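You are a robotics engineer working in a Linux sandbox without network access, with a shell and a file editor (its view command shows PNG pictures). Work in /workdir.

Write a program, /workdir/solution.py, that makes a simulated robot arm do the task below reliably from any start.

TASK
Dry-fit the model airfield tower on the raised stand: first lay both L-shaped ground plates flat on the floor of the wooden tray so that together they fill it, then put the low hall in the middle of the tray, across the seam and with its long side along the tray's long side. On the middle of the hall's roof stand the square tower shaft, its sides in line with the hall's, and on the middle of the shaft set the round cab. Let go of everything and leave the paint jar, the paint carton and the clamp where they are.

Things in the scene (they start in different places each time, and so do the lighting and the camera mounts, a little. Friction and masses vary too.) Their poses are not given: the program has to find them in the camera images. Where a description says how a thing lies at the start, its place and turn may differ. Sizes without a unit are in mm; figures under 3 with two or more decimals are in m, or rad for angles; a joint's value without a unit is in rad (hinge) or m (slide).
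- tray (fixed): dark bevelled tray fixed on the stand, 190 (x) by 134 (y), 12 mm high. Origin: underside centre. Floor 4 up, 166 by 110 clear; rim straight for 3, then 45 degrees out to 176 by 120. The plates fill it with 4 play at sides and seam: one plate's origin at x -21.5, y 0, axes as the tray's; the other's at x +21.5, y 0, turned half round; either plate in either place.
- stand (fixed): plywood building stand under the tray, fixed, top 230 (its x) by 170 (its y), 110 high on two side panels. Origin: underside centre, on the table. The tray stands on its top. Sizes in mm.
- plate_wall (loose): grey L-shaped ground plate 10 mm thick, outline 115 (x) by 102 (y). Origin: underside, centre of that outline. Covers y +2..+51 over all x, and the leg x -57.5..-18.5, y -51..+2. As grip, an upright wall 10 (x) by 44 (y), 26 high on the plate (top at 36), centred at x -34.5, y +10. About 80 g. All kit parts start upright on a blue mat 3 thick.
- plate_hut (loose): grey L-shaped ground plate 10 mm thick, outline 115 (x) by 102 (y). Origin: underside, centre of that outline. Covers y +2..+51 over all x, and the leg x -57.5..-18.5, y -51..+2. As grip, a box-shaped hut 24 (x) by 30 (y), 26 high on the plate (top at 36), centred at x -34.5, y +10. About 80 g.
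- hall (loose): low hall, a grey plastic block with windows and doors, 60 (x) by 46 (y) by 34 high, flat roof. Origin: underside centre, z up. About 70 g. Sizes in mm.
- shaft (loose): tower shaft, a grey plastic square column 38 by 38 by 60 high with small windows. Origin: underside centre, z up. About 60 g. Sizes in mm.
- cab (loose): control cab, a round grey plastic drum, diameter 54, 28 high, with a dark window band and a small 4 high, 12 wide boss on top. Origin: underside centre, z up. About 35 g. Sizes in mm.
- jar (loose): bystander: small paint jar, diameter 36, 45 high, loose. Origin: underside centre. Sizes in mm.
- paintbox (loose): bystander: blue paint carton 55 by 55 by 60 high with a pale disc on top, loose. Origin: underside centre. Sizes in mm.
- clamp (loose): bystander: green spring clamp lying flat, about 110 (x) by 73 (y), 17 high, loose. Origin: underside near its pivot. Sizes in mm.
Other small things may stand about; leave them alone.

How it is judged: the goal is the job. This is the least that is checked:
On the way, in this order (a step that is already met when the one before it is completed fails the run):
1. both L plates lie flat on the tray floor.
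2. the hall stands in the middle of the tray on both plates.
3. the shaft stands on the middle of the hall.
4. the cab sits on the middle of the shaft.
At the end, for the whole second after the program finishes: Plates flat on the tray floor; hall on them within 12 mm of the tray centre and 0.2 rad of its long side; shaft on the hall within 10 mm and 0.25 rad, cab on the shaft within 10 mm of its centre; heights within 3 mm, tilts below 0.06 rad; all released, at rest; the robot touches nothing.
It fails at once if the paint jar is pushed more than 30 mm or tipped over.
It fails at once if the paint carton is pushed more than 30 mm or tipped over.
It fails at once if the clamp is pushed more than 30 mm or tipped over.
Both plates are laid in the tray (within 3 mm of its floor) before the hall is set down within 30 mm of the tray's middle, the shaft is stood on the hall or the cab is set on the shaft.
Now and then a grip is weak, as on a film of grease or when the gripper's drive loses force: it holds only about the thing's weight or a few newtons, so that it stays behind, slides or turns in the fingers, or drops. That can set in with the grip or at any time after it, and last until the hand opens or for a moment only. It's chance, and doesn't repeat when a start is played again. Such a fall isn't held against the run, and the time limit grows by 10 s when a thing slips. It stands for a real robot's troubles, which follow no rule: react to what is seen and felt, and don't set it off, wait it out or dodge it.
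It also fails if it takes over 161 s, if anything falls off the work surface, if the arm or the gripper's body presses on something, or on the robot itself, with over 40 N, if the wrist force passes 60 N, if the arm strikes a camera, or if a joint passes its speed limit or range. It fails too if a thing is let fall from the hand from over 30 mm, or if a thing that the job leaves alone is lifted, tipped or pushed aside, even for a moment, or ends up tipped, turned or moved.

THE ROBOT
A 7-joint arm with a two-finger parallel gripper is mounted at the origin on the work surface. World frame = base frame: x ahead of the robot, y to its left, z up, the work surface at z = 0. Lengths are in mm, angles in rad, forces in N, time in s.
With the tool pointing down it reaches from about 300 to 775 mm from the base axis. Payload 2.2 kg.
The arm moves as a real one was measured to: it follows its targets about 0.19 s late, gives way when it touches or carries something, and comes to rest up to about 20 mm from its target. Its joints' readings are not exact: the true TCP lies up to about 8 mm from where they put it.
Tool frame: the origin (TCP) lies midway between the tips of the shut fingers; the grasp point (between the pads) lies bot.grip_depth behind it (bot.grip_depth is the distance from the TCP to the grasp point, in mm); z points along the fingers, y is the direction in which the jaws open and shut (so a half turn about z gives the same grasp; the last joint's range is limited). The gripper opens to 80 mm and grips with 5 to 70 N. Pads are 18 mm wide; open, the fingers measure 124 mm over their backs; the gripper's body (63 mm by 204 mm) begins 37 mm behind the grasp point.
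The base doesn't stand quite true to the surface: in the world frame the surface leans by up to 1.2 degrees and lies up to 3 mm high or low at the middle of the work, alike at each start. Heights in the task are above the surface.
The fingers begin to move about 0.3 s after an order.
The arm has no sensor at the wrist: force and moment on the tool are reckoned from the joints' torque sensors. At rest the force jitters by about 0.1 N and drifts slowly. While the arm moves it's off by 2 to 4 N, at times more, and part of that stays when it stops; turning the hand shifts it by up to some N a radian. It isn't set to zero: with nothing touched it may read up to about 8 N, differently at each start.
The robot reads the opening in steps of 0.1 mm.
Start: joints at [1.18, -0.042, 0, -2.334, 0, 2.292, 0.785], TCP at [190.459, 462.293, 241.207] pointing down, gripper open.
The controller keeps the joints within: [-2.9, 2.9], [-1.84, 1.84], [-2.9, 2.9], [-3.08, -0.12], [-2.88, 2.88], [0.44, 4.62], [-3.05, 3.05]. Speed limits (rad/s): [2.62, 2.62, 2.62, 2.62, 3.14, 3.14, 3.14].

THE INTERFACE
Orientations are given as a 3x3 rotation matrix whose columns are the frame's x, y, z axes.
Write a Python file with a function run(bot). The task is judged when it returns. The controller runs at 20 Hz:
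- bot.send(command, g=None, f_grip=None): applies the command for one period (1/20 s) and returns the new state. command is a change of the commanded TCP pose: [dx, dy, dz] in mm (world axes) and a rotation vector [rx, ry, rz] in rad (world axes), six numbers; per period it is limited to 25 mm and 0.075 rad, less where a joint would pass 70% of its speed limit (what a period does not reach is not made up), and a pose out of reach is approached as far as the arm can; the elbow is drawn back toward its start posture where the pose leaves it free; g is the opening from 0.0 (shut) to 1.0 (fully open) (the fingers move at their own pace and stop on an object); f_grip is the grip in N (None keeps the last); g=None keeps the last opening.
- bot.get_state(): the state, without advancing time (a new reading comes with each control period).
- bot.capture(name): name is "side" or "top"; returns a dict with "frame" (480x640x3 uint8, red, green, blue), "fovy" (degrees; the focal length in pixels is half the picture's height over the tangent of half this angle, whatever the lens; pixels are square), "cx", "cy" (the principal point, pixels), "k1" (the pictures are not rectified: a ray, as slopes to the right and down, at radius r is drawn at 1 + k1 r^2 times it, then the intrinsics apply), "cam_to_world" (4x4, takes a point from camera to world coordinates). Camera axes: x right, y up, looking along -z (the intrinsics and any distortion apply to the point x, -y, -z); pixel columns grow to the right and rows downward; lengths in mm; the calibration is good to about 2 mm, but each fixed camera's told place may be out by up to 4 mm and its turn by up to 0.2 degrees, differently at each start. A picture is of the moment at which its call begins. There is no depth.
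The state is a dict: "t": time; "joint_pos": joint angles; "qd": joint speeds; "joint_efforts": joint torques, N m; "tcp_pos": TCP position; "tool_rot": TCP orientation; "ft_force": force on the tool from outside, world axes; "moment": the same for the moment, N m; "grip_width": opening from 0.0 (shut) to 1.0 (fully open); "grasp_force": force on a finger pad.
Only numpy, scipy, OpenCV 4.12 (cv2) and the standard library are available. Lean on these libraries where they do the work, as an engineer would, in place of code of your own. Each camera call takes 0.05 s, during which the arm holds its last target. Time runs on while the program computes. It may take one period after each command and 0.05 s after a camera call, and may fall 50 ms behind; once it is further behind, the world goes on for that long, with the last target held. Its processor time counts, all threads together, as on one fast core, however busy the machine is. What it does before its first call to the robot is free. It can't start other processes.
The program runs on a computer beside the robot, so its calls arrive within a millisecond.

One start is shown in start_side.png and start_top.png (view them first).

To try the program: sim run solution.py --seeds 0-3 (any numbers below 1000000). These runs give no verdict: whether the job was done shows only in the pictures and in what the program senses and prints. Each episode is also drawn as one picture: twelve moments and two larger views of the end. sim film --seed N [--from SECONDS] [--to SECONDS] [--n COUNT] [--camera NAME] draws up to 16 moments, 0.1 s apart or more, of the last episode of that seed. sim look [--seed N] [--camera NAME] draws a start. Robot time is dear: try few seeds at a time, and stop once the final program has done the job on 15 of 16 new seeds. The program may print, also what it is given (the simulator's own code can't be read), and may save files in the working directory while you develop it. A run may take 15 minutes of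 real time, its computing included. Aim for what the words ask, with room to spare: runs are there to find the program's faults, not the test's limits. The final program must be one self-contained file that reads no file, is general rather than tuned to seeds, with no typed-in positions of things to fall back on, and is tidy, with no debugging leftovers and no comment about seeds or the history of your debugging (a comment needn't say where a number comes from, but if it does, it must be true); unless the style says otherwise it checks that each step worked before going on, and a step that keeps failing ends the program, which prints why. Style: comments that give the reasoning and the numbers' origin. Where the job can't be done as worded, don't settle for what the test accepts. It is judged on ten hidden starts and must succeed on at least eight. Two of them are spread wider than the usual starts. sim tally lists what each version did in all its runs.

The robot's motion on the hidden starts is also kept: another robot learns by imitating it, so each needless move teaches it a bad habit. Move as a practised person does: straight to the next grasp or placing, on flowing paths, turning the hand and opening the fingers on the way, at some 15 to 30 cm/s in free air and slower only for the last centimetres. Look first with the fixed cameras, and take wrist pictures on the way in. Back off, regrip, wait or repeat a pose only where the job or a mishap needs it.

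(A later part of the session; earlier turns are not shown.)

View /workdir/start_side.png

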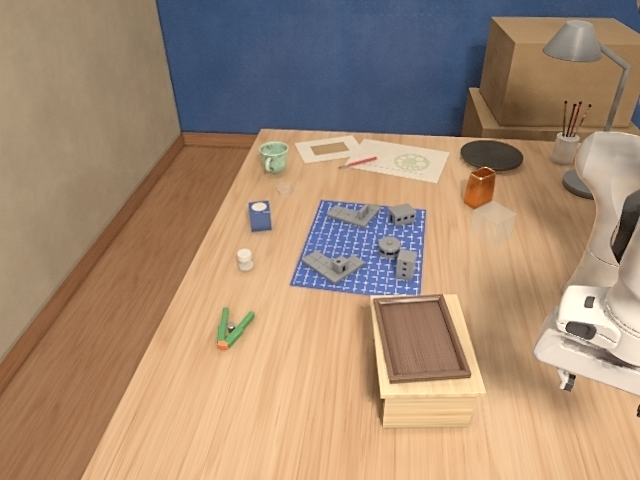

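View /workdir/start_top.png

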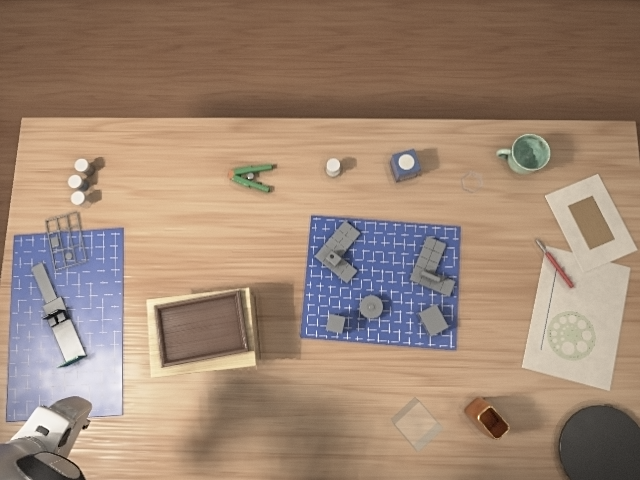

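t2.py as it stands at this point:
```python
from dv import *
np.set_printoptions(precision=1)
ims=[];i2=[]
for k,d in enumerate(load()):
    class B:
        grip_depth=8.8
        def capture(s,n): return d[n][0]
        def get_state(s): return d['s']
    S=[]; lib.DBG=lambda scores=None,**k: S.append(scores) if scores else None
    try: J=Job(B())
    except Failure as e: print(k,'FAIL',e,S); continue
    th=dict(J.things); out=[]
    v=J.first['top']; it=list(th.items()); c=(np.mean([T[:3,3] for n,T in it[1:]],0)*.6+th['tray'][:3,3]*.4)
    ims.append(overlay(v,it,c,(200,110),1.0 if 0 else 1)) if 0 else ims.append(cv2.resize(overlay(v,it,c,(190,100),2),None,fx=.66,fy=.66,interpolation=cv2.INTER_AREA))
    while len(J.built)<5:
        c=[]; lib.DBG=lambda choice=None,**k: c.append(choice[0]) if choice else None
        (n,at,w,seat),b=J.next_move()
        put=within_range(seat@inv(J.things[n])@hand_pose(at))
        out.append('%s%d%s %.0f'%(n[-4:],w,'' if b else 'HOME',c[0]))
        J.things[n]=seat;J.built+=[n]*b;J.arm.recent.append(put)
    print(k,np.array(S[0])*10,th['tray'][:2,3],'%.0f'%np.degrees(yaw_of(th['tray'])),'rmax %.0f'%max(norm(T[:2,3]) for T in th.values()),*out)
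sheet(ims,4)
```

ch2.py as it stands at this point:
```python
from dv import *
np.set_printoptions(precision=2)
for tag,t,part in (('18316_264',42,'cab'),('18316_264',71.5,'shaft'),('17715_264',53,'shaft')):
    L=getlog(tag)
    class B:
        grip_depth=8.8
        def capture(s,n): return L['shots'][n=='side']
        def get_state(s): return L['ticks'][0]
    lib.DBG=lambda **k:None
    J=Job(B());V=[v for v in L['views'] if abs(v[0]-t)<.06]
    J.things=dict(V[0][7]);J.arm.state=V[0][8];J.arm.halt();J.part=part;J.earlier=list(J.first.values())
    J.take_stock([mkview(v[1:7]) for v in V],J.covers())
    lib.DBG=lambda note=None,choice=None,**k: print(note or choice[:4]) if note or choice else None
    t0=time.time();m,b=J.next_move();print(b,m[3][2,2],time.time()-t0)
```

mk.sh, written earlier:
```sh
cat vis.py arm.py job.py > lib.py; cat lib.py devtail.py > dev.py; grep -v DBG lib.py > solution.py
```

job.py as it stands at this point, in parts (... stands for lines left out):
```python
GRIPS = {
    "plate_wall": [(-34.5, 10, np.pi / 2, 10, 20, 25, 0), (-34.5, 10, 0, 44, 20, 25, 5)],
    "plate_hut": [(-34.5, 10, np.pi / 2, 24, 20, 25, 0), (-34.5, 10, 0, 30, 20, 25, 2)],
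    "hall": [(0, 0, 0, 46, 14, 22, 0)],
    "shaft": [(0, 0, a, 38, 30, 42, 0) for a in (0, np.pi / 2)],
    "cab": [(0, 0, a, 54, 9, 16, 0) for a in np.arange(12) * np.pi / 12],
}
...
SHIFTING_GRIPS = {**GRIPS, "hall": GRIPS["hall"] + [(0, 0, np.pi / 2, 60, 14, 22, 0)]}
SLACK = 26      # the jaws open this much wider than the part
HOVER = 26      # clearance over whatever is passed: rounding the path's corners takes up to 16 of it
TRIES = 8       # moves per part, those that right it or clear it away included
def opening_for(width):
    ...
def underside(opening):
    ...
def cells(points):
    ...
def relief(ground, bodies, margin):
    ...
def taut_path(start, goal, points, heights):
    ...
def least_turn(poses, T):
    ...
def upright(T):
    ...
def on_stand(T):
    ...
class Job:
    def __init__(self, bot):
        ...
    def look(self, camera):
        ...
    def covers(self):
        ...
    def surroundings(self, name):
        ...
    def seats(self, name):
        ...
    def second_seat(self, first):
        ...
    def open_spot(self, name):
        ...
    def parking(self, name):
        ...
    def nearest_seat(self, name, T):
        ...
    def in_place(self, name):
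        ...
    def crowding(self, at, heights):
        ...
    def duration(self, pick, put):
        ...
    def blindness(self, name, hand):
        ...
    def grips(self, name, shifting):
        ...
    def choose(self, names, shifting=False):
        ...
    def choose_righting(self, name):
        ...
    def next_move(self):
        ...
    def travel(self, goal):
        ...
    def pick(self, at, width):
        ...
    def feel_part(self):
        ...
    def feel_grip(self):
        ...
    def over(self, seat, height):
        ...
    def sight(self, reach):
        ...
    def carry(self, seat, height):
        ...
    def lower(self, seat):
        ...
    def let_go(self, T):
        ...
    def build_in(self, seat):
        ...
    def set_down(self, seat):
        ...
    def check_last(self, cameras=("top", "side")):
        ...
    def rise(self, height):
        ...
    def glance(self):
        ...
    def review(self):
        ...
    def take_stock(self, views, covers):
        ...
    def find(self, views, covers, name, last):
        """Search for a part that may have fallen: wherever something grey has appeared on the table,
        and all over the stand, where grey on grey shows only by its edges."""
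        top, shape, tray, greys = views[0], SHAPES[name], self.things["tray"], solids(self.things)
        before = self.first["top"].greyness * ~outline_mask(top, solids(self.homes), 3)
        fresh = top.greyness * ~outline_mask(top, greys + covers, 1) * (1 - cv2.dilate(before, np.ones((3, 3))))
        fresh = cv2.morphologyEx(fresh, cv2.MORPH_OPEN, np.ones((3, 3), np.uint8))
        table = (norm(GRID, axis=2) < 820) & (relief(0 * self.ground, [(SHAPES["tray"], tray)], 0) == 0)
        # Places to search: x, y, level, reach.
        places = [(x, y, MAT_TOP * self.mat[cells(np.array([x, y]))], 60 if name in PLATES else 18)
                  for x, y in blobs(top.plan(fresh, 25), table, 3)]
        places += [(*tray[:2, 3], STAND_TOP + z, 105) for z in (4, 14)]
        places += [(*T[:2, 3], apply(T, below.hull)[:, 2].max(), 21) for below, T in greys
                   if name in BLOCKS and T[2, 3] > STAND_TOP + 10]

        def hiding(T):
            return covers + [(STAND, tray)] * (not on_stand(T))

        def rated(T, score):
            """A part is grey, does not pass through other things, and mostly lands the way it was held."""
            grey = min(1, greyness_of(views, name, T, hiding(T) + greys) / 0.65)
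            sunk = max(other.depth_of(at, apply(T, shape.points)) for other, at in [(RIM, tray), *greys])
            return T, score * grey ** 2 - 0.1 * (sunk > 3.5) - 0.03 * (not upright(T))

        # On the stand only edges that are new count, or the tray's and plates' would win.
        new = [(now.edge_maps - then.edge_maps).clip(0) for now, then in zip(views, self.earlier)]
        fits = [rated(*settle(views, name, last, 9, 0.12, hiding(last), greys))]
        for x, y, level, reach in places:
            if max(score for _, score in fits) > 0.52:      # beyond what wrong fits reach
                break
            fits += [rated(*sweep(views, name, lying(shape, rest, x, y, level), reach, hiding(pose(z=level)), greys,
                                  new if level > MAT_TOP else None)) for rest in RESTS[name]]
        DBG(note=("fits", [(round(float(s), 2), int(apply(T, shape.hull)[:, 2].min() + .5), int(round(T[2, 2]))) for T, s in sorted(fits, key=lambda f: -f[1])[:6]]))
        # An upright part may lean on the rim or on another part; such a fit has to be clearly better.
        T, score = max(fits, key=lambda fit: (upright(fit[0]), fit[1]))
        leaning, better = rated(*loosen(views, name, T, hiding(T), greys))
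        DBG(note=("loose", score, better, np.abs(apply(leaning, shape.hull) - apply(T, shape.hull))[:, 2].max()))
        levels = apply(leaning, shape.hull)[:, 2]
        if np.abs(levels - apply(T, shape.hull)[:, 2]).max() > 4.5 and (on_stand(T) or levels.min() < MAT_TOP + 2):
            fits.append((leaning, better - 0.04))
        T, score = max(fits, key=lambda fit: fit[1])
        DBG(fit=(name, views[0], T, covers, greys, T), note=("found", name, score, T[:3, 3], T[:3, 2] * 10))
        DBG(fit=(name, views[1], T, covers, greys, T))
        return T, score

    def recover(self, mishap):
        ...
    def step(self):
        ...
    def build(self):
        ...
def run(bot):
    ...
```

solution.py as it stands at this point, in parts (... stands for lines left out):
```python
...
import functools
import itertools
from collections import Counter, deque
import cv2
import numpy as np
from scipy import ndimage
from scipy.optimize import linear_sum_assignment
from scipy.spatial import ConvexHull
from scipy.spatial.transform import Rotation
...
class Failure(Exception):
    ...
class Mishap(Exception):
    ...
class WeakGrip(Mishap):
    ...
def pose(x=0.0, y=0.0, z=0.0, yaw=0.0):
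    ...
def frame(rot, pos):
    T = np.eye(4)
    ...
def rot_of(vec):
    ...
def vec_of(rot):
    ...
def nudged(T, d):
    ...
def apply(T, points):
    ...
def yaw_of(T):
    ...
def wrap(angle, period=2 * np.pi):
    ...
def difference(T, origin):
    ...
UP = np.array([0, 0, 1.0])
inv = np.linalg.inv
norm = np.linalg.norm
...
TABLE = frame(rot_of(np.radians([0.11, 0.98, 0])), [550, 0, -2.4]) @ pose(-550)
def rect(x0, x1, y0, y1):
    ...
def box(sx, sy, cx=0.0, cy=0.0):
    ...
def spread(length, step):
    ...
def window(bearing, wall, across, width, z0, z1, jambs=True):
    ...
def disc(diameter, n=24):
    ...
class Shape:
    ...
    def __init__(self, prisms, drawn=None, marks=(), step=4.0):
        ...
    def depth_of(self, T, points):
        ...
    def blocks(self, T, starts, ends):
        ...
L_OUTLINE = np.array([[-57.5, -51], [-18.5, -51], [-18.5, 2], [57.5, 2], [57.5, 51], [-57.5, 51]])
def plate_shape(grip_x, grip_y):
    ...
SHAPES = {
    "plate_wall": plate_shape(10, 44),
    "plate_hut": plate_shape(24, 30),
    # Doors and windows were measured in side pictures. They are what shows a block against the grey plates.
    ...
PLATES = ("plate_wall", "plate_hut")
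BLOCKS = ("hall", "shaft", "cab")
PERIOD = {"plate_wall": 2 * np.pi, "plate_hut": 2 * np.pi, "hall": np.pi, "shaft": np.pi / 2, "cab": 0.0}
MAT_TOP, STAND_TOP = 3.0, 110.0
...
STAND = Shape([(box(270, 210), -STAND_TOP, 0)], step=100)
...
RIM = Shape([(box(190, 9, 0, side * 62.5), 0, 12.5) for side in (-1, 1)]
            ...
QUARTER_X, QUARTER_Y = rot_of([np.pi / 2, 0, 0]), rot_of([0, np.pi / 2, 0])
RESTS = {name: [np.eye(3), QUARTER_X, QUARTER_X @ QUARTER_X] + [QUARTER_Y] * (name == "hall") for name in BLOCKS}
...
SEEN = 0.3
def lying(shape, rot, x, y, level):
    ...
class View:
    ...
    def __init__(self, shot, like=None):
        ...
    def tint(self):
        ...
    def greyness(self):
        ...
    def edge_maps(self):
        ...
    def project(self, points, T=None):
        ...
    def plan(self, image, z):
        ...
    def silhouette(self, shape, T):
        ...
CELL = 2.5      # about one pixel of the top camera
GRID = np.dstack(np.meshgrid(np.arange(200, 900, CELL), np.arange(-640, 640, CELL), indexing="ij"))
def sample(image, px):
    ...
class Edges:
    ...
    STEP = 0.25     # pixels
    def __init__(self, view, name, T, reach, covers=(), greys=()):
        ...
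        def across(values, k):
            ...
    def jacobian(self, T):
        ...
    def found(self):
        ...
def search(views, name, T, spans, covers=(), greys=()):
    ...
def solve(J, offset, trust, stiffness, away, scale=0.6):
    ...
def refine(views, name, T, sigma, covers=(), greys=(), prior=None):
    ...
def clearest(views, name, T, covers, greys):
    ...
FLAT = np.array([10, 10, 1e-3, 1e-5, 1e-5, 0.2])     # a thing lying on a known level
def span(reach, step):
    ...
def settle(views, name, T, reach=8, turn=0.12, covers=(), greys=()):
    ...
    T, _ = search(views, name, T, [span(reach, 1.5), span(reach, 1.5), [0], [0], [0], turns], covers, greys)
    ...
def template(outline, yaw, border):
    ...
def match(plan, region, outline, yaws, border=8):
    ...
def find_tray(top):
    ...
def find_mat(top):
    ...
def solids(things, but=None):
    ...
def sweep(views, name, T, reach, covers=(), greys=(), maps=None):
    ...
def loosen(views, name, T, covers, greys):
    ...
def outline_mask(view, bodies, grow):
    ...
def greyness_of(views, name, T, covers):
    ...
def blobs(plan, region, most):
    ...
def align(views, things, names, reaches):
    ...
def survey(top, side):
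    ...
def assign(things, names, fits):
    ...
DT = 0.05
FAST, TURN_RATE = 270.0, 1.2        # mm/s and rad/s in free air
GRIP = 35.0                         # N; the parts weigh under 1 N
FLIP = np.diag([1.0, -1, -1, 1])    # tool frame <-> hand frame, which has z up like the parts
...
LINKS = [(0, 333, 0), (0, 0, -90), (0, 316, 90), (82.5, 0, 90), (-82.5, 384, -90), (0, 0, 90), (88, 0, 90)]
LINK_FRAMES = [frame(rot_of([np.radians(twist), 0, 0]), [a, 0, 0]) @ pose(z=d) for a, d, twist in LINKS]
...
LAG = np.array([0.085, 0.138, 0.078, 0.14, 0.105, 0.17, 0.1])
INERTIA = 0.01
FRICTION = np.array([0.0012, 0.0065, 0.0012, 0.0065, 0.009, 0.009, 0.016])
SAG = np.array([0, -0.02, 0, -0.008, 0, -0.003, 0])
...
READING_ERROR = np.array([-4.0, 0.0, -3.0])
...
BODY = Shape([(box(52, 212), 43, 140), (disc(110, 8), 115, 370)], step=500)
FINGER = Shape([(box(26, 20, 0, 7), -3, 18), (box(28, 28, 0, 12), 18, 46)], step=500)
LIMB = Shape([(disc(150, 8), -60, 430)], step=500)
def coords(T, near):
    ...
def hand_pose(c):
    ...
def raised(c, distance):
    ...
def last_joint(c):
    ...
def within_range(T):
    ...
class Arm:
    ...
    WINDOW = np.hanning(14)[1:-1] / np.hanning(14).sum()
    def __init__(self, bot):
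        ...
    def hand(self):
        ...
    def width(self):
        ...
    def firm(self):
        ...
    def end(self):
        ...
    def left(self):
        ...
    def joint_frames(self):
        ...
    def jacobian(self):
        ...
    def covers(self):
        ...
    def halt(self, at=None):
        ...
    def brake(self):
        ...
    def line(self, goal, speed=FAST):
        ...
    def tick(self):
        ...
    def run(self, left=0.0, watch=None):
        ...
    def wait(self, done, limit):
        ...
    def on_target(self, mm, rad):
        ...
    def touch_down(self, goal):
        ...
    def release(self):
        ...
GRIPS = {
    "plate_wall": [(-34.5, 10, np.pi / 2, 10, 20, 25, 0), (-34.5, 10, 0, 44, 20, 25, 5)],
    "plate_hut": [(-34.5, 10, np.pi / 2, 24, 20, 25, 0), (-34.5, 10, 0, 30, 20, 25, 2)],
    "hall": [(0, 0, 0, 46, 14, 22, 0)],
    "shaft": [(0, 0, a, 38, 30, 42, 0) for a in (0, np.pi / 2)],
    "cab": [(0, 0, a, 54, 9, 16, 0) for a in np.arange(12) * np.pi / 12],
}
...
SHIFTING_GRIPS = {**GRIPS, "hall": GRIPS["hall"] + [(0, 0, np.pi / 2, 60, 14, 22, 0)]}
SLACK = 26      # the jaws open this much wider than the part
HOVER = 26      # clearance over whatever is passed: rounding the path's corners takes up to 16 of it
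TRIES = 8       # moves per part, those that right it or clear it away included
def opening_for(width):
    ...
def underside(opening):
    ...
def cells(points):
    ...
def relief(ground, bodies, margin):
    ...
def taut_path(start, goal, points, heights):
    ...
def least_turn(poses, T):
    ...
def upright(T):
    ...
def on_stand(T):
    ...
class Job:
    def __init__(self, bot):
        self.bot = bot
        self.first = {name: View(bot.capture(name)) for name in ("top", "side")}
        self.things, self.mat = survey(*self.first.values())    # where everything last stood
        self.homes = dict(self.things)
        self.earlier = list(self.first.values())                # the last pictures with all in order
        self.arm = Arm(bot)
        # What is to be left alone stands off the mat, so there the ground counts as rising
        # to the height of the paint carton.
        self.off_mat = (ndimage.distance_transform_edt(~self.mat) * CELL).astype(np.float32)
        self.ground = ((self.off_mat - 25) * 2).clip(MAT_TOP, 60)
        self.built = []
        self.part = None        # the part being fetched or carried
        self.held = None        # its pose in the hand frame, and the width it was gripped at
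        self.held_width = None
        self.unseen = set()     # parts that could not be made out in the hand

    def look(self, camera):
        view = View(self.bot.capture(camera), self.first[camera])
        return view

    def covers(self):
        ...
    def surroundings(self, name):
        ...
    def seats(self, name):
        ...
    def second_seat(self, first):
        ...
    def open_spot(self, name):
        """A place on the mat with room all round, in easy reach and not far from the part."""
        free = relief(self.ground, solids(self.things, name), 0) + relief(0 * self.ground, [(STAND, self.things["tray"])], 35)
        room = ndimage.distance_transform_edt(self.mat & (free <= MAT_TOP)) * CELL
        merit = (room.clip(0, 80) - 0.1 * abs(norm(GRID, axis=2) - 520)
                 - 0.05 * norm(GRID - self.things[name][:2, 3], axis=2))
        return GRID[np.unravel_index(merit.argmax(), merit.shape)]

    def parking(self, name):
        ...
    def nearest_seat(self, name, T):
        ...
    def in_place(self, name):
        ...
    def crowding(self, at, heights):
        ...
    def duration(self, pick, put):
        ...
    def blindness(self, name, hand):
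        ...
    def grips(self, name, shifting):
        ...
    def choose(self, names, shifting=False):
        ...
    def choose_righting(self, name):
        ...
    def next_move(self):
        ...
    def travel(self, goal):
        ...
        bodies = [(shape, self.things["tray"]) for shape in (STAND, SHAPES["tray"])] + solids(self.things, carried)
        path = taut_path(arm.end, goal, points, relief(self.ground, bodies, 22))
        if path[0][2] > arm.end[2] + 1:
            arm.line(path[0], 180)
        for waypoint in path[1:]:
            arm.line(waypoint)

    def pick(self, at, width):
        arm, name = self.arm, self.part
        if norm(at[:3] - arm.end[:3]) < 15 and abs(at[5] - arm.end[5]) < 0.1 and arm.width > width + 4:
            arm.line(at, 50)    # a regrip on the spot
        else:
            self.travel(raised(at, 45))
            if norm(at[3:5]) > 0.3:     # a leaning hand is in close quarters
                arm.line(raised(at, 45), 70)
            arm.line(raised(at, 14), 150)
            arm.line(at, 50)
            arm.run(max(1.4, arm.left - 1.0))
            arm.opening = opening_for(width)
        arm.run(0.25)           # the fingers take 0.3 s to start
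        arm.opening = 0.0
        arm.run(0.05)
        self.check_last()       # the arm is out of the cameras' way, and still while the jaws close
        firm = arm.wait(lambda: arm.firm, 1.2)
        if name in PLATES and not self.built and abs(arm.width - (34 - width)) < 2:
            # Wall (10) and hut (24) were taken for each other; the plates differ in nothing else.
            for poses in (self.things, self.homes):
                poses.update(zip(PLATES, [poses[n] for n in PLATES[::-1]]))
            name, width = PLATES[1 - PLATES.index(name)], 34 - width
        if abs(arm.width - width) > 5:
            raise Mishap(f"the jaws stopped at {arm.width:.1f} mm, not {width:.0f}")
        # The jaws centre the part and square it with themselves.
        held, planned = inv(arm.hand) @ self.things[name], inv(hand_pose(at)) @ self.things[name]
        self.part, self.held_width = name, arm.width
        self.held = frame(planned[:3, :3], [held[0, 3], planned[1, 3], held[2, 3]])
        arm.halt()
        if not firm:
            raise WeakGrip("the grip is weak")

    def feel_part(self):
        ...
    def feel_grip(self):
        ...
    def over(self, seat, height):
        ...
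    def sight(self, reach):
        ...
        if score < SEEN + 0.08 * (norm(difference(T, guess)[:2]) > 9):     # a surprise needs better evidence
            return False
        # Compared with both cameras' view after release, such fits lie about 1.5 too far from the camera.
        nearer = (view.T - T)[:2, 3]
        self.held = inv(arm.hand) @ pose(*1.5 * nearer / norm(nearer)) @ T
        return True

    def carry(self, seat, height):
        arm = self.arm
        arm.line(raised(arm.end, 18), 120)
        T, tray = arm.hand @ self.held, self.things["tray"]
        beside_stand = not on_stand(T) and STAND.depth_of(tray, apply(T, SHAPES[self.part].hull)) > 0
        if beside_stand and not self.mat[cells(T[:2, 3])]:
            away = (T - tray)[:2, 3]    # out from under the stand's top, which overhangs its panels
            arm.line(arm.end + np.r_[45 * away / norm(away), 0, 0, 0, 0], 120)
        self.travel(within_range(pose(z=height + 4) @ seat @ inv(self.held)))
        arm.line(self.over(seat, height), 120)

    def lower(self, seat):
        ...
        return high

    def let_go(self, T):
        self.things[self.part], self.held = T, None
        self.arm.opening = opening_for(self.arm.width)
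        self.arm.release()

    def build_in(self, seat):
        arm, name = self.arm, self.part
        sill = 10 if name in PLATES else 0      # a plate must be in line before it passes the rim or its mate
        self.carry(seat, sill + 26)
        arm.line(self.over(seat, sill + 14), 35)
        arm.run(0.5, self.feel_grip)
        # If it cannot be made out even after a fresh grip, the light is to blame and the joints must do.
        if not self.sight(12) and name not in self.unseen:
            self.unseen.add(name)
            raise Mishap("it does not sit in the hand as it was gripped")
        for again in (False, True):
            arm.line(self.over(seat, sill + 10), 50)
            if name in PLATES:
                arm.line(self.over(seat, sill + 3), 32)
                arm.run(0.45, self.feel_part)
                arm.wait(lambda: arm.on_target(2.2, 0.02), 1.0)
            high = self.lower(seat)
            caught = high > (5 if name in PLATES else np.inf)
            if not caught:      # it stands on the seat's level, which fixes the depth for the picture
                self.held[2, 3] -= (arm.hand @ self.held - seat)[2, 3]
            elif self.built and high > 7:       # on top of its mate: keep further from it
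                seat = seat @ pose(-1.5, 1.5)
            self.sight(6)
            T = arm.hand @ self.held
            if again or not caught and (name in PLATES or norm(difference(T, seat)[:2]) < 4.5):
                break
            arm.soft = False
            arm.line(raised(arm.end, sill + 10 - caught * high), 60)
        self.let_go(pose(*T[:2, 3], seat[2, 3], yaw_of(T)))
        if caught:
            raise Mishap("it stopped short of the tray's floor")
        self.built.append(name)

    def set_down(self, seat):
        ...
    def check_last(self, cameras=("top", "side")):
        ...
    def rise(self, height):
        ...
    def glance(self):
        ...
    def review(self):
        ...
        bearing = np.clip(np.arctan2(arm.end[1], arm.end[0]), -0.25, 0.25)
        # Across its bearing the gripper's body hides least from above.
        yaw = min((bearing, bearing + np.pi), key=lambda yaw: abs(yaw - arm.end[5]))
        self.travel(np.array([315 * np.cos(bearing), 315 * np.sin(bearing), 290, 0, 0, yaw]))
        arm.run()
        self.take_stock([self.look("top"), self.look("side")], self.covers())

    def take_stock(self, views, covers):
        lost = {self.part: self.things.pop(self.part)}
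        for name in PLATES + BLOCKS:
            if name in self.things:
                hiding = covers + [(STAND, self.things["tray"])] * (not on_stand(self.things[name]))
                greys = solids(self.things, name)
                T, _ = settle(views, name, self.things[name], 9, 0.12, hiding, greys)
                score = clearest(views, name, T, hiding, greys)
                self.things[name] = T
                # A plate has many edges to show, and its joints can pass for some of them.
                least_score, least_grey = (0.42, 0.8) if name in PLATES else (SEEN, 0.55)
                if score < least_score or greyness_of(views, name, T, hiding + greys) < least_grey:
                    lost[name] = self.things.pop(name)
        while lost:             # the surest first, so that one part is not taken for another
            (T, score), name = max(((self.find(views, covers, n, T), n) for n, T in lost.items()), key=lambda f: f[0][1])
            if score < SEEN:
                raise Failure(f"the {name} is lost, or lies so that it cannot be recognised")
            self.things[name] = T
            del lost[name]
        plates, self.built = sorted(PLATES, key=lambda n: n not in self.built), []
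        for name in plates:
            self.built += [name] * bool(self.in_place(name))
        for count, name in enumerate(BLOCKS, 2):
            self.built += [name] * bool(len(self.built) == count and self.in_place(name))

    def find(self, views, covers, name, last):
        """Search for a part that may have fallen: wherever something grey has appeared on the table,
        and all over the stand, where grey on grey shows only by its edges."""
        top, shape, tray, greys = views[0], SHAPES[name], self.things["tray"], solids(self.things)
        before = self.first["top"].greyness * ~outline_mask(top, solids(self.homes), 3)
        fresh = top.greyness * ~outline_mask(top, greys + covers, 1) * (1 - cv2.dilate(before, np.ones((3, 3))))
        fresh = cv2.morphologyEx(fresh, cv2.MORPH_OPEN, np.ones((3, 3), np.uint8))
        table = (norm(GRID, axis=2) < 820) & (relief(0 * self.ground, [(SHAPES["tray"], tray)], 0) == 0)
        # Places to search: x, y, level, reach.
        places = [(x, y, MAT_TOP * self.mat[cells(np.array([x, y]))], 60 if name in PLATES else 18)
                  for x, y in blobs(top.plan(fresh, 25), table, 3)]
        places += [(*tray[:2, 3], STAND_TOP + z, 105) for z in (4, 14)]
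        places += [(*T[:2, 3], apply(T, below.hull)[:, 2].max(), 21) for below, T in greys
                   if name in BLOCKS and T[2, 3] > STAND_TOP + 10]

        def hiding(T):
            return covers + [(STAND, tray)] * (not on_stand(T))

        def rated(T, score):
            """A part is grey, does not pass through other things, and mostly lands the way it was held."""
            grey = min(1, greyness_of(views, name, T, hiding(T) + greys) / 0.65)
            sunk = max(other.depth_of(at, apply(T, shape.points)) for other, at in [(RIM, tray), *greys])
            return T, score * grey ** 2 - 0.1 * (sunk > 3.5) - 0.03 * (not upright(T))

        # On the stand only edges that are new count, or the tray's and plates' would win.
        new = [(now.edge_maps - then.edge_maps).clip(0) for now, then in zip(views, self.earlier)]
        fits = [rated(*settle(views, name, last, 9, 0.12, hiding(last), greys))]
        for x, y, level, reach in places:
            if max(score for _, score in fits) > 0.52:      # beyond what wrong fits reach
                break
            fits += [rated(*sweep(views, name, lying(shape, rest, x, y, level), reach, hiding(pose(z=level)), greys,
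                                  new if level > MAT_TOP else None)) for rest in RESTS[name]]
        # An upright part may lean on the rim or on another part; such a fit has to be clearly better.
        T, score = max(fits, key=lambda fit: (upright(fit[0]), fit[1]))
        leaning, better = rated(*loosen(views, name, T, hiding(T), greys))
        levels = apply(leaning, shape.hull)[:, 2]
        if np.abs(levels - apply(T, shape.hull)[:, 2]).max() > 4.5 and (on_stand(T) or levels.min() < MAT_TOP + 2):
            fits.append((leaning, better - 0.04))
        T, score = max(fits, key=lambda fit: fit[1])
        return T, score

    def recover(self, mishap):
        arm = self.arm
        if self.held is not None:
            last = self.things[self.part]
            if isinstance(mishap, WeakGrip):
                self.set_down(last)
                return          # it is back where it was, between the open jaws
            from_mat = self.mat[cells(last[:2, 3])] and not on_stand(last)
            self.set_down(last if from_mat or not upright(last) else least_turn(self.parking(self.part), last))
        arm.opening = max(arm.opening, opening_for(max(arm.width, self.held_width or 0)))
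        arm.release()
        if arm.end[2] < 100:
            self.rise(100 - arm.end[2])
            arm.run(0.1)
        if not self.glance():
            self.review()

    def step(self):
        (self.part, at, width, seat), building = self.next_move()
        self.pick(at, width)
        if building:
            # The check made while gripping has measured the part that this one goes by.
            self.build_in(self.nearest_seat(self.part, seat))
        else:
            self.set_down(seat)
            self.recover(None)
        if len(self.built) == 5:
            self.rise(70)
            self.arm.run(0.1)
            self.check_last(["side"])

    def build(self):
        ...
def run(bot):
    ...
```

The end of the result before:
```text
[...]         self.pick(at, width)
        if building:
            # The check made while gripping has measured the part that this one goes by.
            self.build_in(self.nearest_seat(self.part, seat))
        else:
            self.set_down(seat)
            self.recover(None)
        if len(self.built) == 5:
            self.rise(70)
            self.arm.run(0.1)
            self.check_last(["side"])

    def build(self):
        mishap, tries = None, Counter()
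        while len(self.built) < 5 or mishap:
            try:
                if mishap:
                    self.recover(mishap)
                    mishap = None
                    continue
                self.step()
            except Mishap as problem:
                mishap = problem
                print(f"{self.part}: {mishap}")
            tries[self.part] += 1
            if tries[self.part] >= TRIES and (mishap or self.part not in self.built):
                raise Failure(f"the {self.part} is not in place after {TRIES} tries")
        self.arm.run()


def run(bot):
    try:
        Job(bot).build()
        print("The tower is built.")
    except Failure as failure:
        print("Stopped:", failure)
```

```bash
cd /workdir && python3 - <<'E'
def sub(f,a,b):
    s=open(f).read(); assert s.count(a)==1,(f,a,s.count(a)); open(f,'w').write(s.replace(a,b))
sub('job.py','''        view = View(self.bot.capture(camera), self.first[camera])
        DBG(view=view, job=self)
        return view
''','''        return View(self.bot.capture(camera), self.first[camera])
''')
open('devtail.py','a').write('''_look=Job.look
def _l(s,c):
    v=_look(s,c); DBG(view=v,job=s); return v
Job.look=_l
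''')
sub('job.py','''        T, score = max(fits, key=lambda fit: fit[1])
        DBG(fit=(name, views[0]''','''        T, score = max(fits, key=lambda fit: fit[1])  # DBG
        DBG(fit=(name, views[0]''')
sub('job.py','''        DBG(fit=(name, views[1], T, covers, greys, T))
        return T, score
''','''        DBG(fit=(name, views[1], T, covers, greys, T))
        return max(fits, key=lambda fit: fit[1])
''')
sub('job.py','''        free = relief(self.ground, solids(self.things, name), 0) + relief(0 * self.ground, [(STAND, self.things["tray"])], 35)
        room = ndimage.distance_transform_edt(self.mat & (free <= MAT_TOP)) * CELL
''','''        by_stand = relief(0 * self.ground, [(STAND, self.things["tray"])], 35) > 0
        taken = relief(self.ground, solids(self.things, name), 0) > MAT_TOP
        room = ndimage.distance_transform_edt(self.mat & ~by_stand & ~taken) * CELL
''')
sub('job.py','''            (T, score), name = max(((self.find(views, covers, n, T), n) for n, T in lost.items()), key=lambda f: f[0][1])
''','''            finds = [(name, *self.find(views, covers, name, last)) for name, last in lost.items()]
            name, T, score = max(finds, key=lambda find: find[2])
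''')
sub('job.py','''        if arm.end[2] < 100:
            self.rise(100 - arm.end[2])
            arm.run(0.1)
        if not self.glance():
            self.review()
''','''        low = arm.end[2] < 100
        self.rise(max(30, 100 - arm.end[2]))    # the part may stand right under the fingers
        if low:
            arm.run(0.1)
        if not self.glance():
            self.review()
''')
sub('job.py','''    def recover(self, mishap):
''','''    def recover(self, mishap=None):
        """Empty the hand and find out where the part has got to."""
''')
sub('job.py','self.recover(None)','self.recover()')
sub('job.py','''    def pick(self, at, width):
''','''    def pick(self, at, width):
        """Go to the part, opening the jaws on the way, and grip it."""
''')
sub('job.py','''    def carry(self, seat, height):
''','''    def carry(self, seat, height):
        """Queue the lift and the way to `height` above the seat."""
''')
sub('job.py','''    def build_in(self, seat):
''','''    def build_in(self, seat):
        """Carry the part to its seat and set it down; once more if it catches or lands off its mark."""
''')
sub('job.py','''    def take_stock(self, views, covers):
''','''    def take_stock(self, views, covers):
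        """Confirm each part where it last stood, find the missing ones, and list what is still built."""
''')
sub('job.py','''        self.things, self.mat = survey(*self.first.values())    # where everything last stood
        self.homes = dict(self.things)
''','''        self.things, self.mat = survey(*self.first.values())    # where everything last stood
        self.homes = dict(self.things)                          # and where it stood at first
''')
E
sh mk.sh; awk 'length>120{print FILENAME": "FNR": "length}' solution.py; python3 -c "import pyflakes" ; grep -n -i "seed\|debug\|DBG\|open(" solution.py; sed -n 1,42p solution.py; sed -n '/def pick/,/def feel_part/p' solution.py; python3 t2.py | awk '{print $1,$2,$3,$4,$5,$6}' | tr '\n' ';'; python3 ch2.py
```

```text
"""Dry-fit the airfield tower: both plates into the tray, then hall, shaft and cab.

1. Survey. The parts' known shapes are fitted to edges in one picture from each fixed camera, and
   the cameras' poses are corrected until the two agree.
2. For each part: choose the grip and seat that cost least time and leave the hand room, go there on
   one smoothed path, and grip. While the jaws close, the cameras check the part placed before.
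3. The joints misplace the hand by up to 8 mm and the plates have 4 mm of play, so the side camera
   measures the held part on its way down, and again when it has touched down, before it is let go.
4. A weak grip is renewed; a lost part is searched for, righted if need be, and fetched again.

Poses are 4x4 matrices in the table frame (z = 0 on the surface). Units: mm, rad, N, s.
"""
import functools
import itertools
from collections import Counter, deque

import cv2
import numpy as np
from scipy import ndimage
from scipy.optimize import linear_sum_assignment
from scipy.spatial import ConvexHull
from scipy.spatial.transform import Rotation

cv2.setNumThreads(1)    # all threads' time is charged, so more of them gain nothing


class Failure(Exception):
    """The job cannot go on; the text says why."""


class Mishap(Exception):
    """One attempt at a part went wrong; it can be looked for and tried again."""


class WeakGrip(Mishap):
    """The part is still between the jaws, but they have lost their force."""


# ---------------------------------------------------------------- geometry

def pose(x=0.0, y=0.0, z=0.0, yaw=0.0):
    c, s = np.cos(yaw), np.sin(yaw)
    def pick(self, at, width):
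        """Go to the part, opening the jaws on the way, and grip it."""
        arm, name = self.arm, self.part
        if norm(at[:3] - arm.end[:3]) < 15 and abs(at[5] - arm.end[5]) < 0.1 and arm.width > width + 4:
            arm.line(at, 50)    # a regrip on the spot
        else:
            self.travel(raised(at, 45))
            if norm(at[3:5]) > 0.3:     # a leaning hand is in close quarters
                arm.line(raised(at, 45), 70)
            arm.line(raised(at, 14), 150)
            arm.line(at, 50)
            arm.run(max(1.4, arm.left - 1.0))
            arm.opening = opening_for(width)
        arm.run(0.25)           # the fingers take 0.3 s to start
        arm.opening = 0.0
        arm.run(0.05)
        self.check_last()       # the arm is out of the cameras' way, and still while the jaws close
        firm = arm.wait(lambda: arm.firm, 1.2)
        if name in PLATES and not self.built and abs(arm.width - (34 - width)) < 2:
            # Wall (10) and hut (24) were taken for each other; the plates differ in nothing else.
            for poses in (self.things, self.homes):
                poses.update(zip(PLATES, [poses[n] for n in PLATES[::-1]]))
            name, width = PLATES[1 - PLATES.index(name)], 34 - width
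        if abs(arm.width - width) > 5:
            raise Mishap(f"the jaws stopped at {arm.width:.1f} mm, not {width:.0f}")
        # The jaws centre the part and square it with themselves.
        held, planned = inv(arm.hand) @ self.things[name], inv(hand_pose(at)) @ self.things[name]
        self.part, self.held_width = name, arm.width
        self.held = frame(planned[:3, :3], [held[0, 3], planned[1, 3], held[2, 3]])
        arm.halt()
        if not firm:
            raise WeakGrip("the grip is weak")

    def feel_part(self):
0 [6.3 6.2 7.1 6.4 6.2];1 [6.4 6.7 7.6 7.3 6.3];2 [6.5 6.9 7.1 6.8 6.4];3 [6.4 6. 6.9 6.4 5.9];4 [6.6 6.7 7.5 7.1 6.5];5 [6.8 6.7 7.6 7.1 6.7];6 [6. 6. 6.4 7.4 6.1];7 [6.4 6.3 6.7 6.5 6.2];8 [6.1 5.9 6.2 6.6 6.3];9 [6.5 6.4 7.3 6.9 6.1];10 [6.4 6.4 5.9 6.8 5.8];11 [6.4 5.9 6.9 6.9 5.8];12 [6.1 6.5 7.4 7.3 6.4];13 [6.3 6.2 7.1 6.6 5.7];14 [6. 6.5 5.9 6.8 5.7];15 [6.3 6.6 7. 6.9 6.3];16 [6. 6.8 7.2 5.5 5.3];17 [5.5 5.9 5.7 5.2 5.5];18 [6.8 6.9 7.4 7. 6.3];19 [6.1 6.1 6.4 6.9 6.3];20 [6.4 6.4 7.4 6.4 6.1];21 [6.4 6.5 6.6 6.7 5.9];22 [6.7 6.4 7.2 6.8 6.1];23 [5.6 5.8 5.8 6.2 5.6];24 [5.8 5.4 6.6 6.1 4.8];25 [6.6 6.4 6.7 6.8 6.3];26 [6. 6.3 7.2 7. 6.1];27 [5.8 6.4 6.7 7.1 6.;(np.float64(26.3934028735544), 'cab', array([520.07,  56.99,  16.69,   0.05,  -0.06,   1.31]), 54)
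(np.float64(21.262195736091826), 'cab', array([521.25,  61.7 ,  18.56,   0.63,  -0.21,   1.32]), 54)
False 1.0 0.2269742488861084
(np.float64(41.363984134008696), 'shaft', array([548.18, 393.74,  17.28,  -0.43,  -0.26,   2.12]), np.float64(38.000000023492476))
False -7.605082426888984e-09 0.13594317436218262
(np.float64(18.91411946593482), 'shaft', array([602.69,  18.26,  18.78,   0.77,   0.17,   1.79]), np.float64(38.000000012515784))
False 1.0000000000000002 0.14295339584350586
```

```bash
cd /workdir && sh mk.sh && md5sum solution.py && sim run solution.py --seeds 100-103
```

```text
eed1b8f1de10ce727be5ff528c5cbbd3  solution.py
seed 100: ran (44.62 s, 1.42 s of it while the program computed)
  peaks (forces smoothed over 0.04 s; joint_speed as a share of its limit): {'wrist_N': 10.43, 'joint_speed': 0.41}
  printed:
    plate_hut: in place, 2.5 mm from its seat
    plate_wall: in place, 2.9 mm from its seat
    hall: in place, 1.7 mm from its seat
    shaft: in place, 0.4 mm from its seat
    cab: in place, 2.2 mm from its seat
    The tower is built.
seed 101: ran (44.35 s, 1.25 s of it while the program computed)
  peaks (forces smoothed over 0.04 s; joint_speed as a share of its limit): {'wrist_N': 13.57, 'joint_speed': 0.38}
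  printed:
    plate_hut: in place, 3.2 mm from its seat
    plate_wall: in place, 0.9 mm from its seat
    hall: in place, 1.7 mm from its seat
    shaft: in place, 1.2 mm from its seat
    cab: the grip went weak
    shaft: in place, 1.2 mm from its seat
    cab: in place, 2.8 mm from its seat
    The tower is built.
seed 102: ran (43.19 s, 1.59 s of it while the program computed)
  peaks (forces smoothed over 0.04 s; joint_speed as a share of its limit): {'wrist_N': 12.73, 'joint_speed': 0.36}
  printed:
    plate_wall: in place, 1.8 mm from its seat
    plate_hut: in place, 2.4 mm from its seat
    hall: in place, 2.8 mm from its seat
    shaft: in place, 2.2 mm from its seat
    cab: in place, 3.7 mm from its seat
    The tower is built.
seed 103: ran (41.26 s, 1.11 s of it while the program computed)
  peaks (forces smoothed over 0.04 s; joint_speed as a share of its limit): {'wrist_N': 12.99, 'joint_speed': 0.4}
  printed:
    plate_wall: in place, 1.8 mm from its seat
    plate_hut: in place, 1.9 mm from its seat
    hall: in place, 3.1 mm from its seat
    shaft: in place, 2.0 mm from its seat
    cab: in place, 3.9 mm from its seat
    The tower is built.
seed 100 drawn, picture: /workdir/pics/film_73_100.png
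seed 101 drawn, picture: /workdir/pics/film_73_101.png
seed 102 drawn, picture: /workdir/pics/film_73_102.png
seed 103 drawn, picture: /workdir/pics/film_73_103.png
4 run
```

View /workdir/pics/film_73_101.png

```bash
cd /workdir && sim run solution.py --seeds 104-107
```

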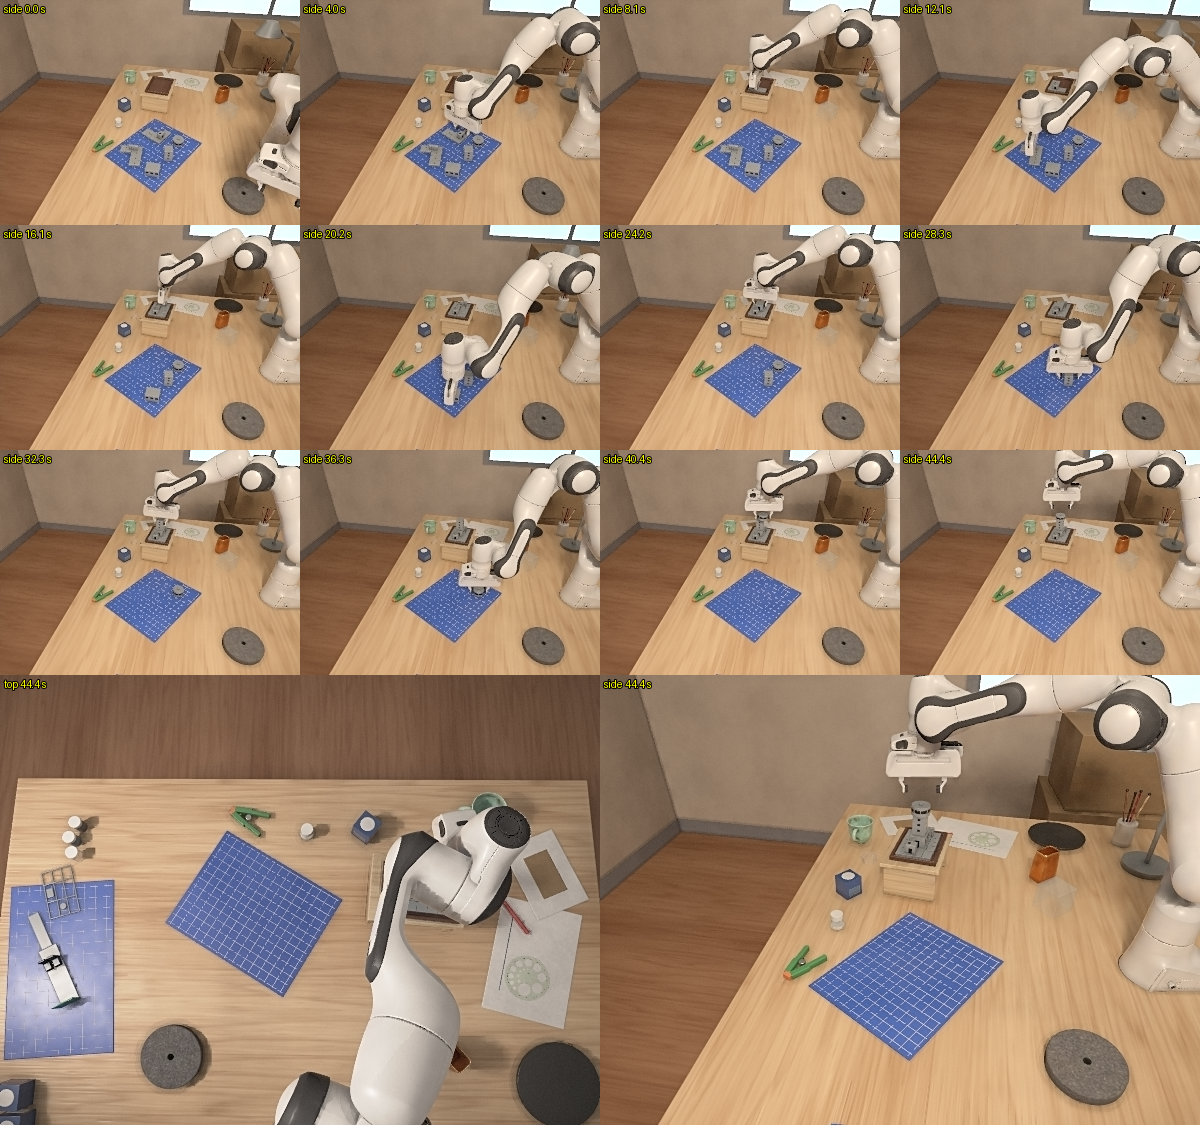

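```text
seed 104: ran (45.4 s, 1.6 s of it while the program computed)
  peaks (forces smoothed over 0.04 s; joint_speed as a share of its limit): {'wrist_N': 12.25, 'joint_speed': 0.48}
  printed:
    plate_hut: in place, 2.1 mm from its seat
    plate_wall: the grip went weak
    plate_hut: in place, 2.0 mm from its seat
    plate_wall: in place, 2.5 mm from its seat
    hall: in place, 2.4 mm from its seat
    shaft: in place, 3.5 mm from its seat
    cab: in place, 3.3 mm from its seat
    The tower is built.
seed 105: ran (39.55 s, 1.3 s of it while the program computed)
  peaks (forces smoothed over 0.04 s; joint_speed as a share of its limit): {'wrist_N': 12.21, 'joint_speed': 0.5}
  printed:
    plate_wall: in place, 2.6 mm from its seat
    plate_hut: in place, 1.6 mm from its seat
    hall: in place, 2.8 mm from its seat
    shaft: in place, 1.5 mm from its seat
    cab: in place, 3.1 mm from its seat
    The tower is built.
seed 106: ran (47.62 s, 1.42 s of it while the program computed)
  peaks (forces smoothed over 0.04 s; joint_speed as a share of its limit): {'wrist_N': 10.93, 'joint_speed': 0.49}
  printed:
    plate_wall: in place, 1.1 mm from its seat
    plate_hut: in place, 3.0 mm from its seat
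    hall: in place, 1.4 mm from its seat
    shaft: the grip went weak
    hall: in place, 1.4 mm from its seat
    shaft: in place, 0.6 mm from its seat
    cab: in place, 0.3 mm from its seat
    The tower is built.
seed 107: ran (44.38 s, 1.32 s of it while the program computed)
  peaks (forces smoothed over 0.04 s; joint_speed as a share of its limit): {'wrist_N': 12.6, 'joint_speed': 0.41}
  printed:
    plate_hut: in place, 2.5 mm from its seat
    plate_wall: in place, 1.5 mm from its seat
    hall: in place, 1.7 mm from its seat
    shaft: in place, 1.8 mm from its seat
    cab: in place, 2.3 mm from its seat
    The tower is built.
seed 104 drawn, picture: /workdir/pics/film_77_104.png
seed 105 drawn, picture: /workdir/pics/film_77_105.png
seed 106 drawn, picture: /workdir/pics/film_77_106.png
seed 107 drawn, picture: /workdir/pics/film_77_107.png
4 run
```

```bash
cd /workdir && sim run solution.py --seeds 108-111
```

```text
seed 108: ran (46.07 s, 1.47 s of it while the program computed)
  peaks (forces smoothed over 0.04 s; joint_speed as a share of its limit): {'wrist_N': 11.17, 'joint_speed': 0.52}
  printed:
    plate_hut: in place, 1.7 mm from its seat
    plate_wall: in place, 2.5 mm from its seat
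    hall: in place, 1.5 mm from its seat
    shaft: in place, 1.5 mm from its seat
    cab: in place, 3.5 mm from its seat
    The tower is built.
seed 109: ran (42.88 s, 1.23 s of it while the program computed)
  peaks (forces smoothed over 0.04 s; joint_speed as a share of its limit): {'wrist_N': 13.26, 'joint_speed': 0.4}
  printed:
    plate_hut: the grip went weak
    plate_hut: in place, 1.0 mm from its seat
    plate_wall: the grip went weak
    plate_hut: in place, 1.0 mm from its seat
    plate_wall: in place, 1.0 mm from its seat
    hall: in place, 2.6 mm from its seat
    shaft: in place, 1.0 mm from its seat
    cab: in place, 1.9 mm from its seat
    The tower is built.
seed 110: ran (43.49 s, 1.24 s of it while the program computed)
  peaks (forces smoothed over 0.04 s; joint_speed as a share of its limit): {'wrist_N': 16.92, 'joint_speed': 0.37}
  printed:
    plate_hut: in place, 2.2 mm from its seat
    hall: the hand was held up on its way
    plate_wall: in place, 2.2 mm from its seat
    hall: in place, 2.9 mm from its seat
    shaft: in place, 2.0 mm from its seat
    cab: in place, 4.0 mm from its seat
    The tower is built.
seed 111: ran (45.95 s, 1.4 s of it while the program computed)
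  peaks (forces smoothed over 0.04 s; joint_speed as a share of its limit): {'wrist_N': 11.55, 'joint_speed': 0.39}
  printed:
    plate_wall: in place, 4.8 mm from its seat
    plate_hut: in place, 2.0 mm from its seat
    hall: in place, 0.7 mm from its seat
    shaft: in place, 1.9 mm from its seat
    cab: in place, 3.4 mm from its seat
    The tower is built.
seed 108 drawn, picture: /workdir/pics/film_81_108.png
seed 109 drawn, picture: /workdir/pics/film_81_109.png
seed 110 drawn, picture: /workdir/pics/film_81_110.png
seed 111 drawn, picture: /workdir/pics/film_81_111.png
4 run
```

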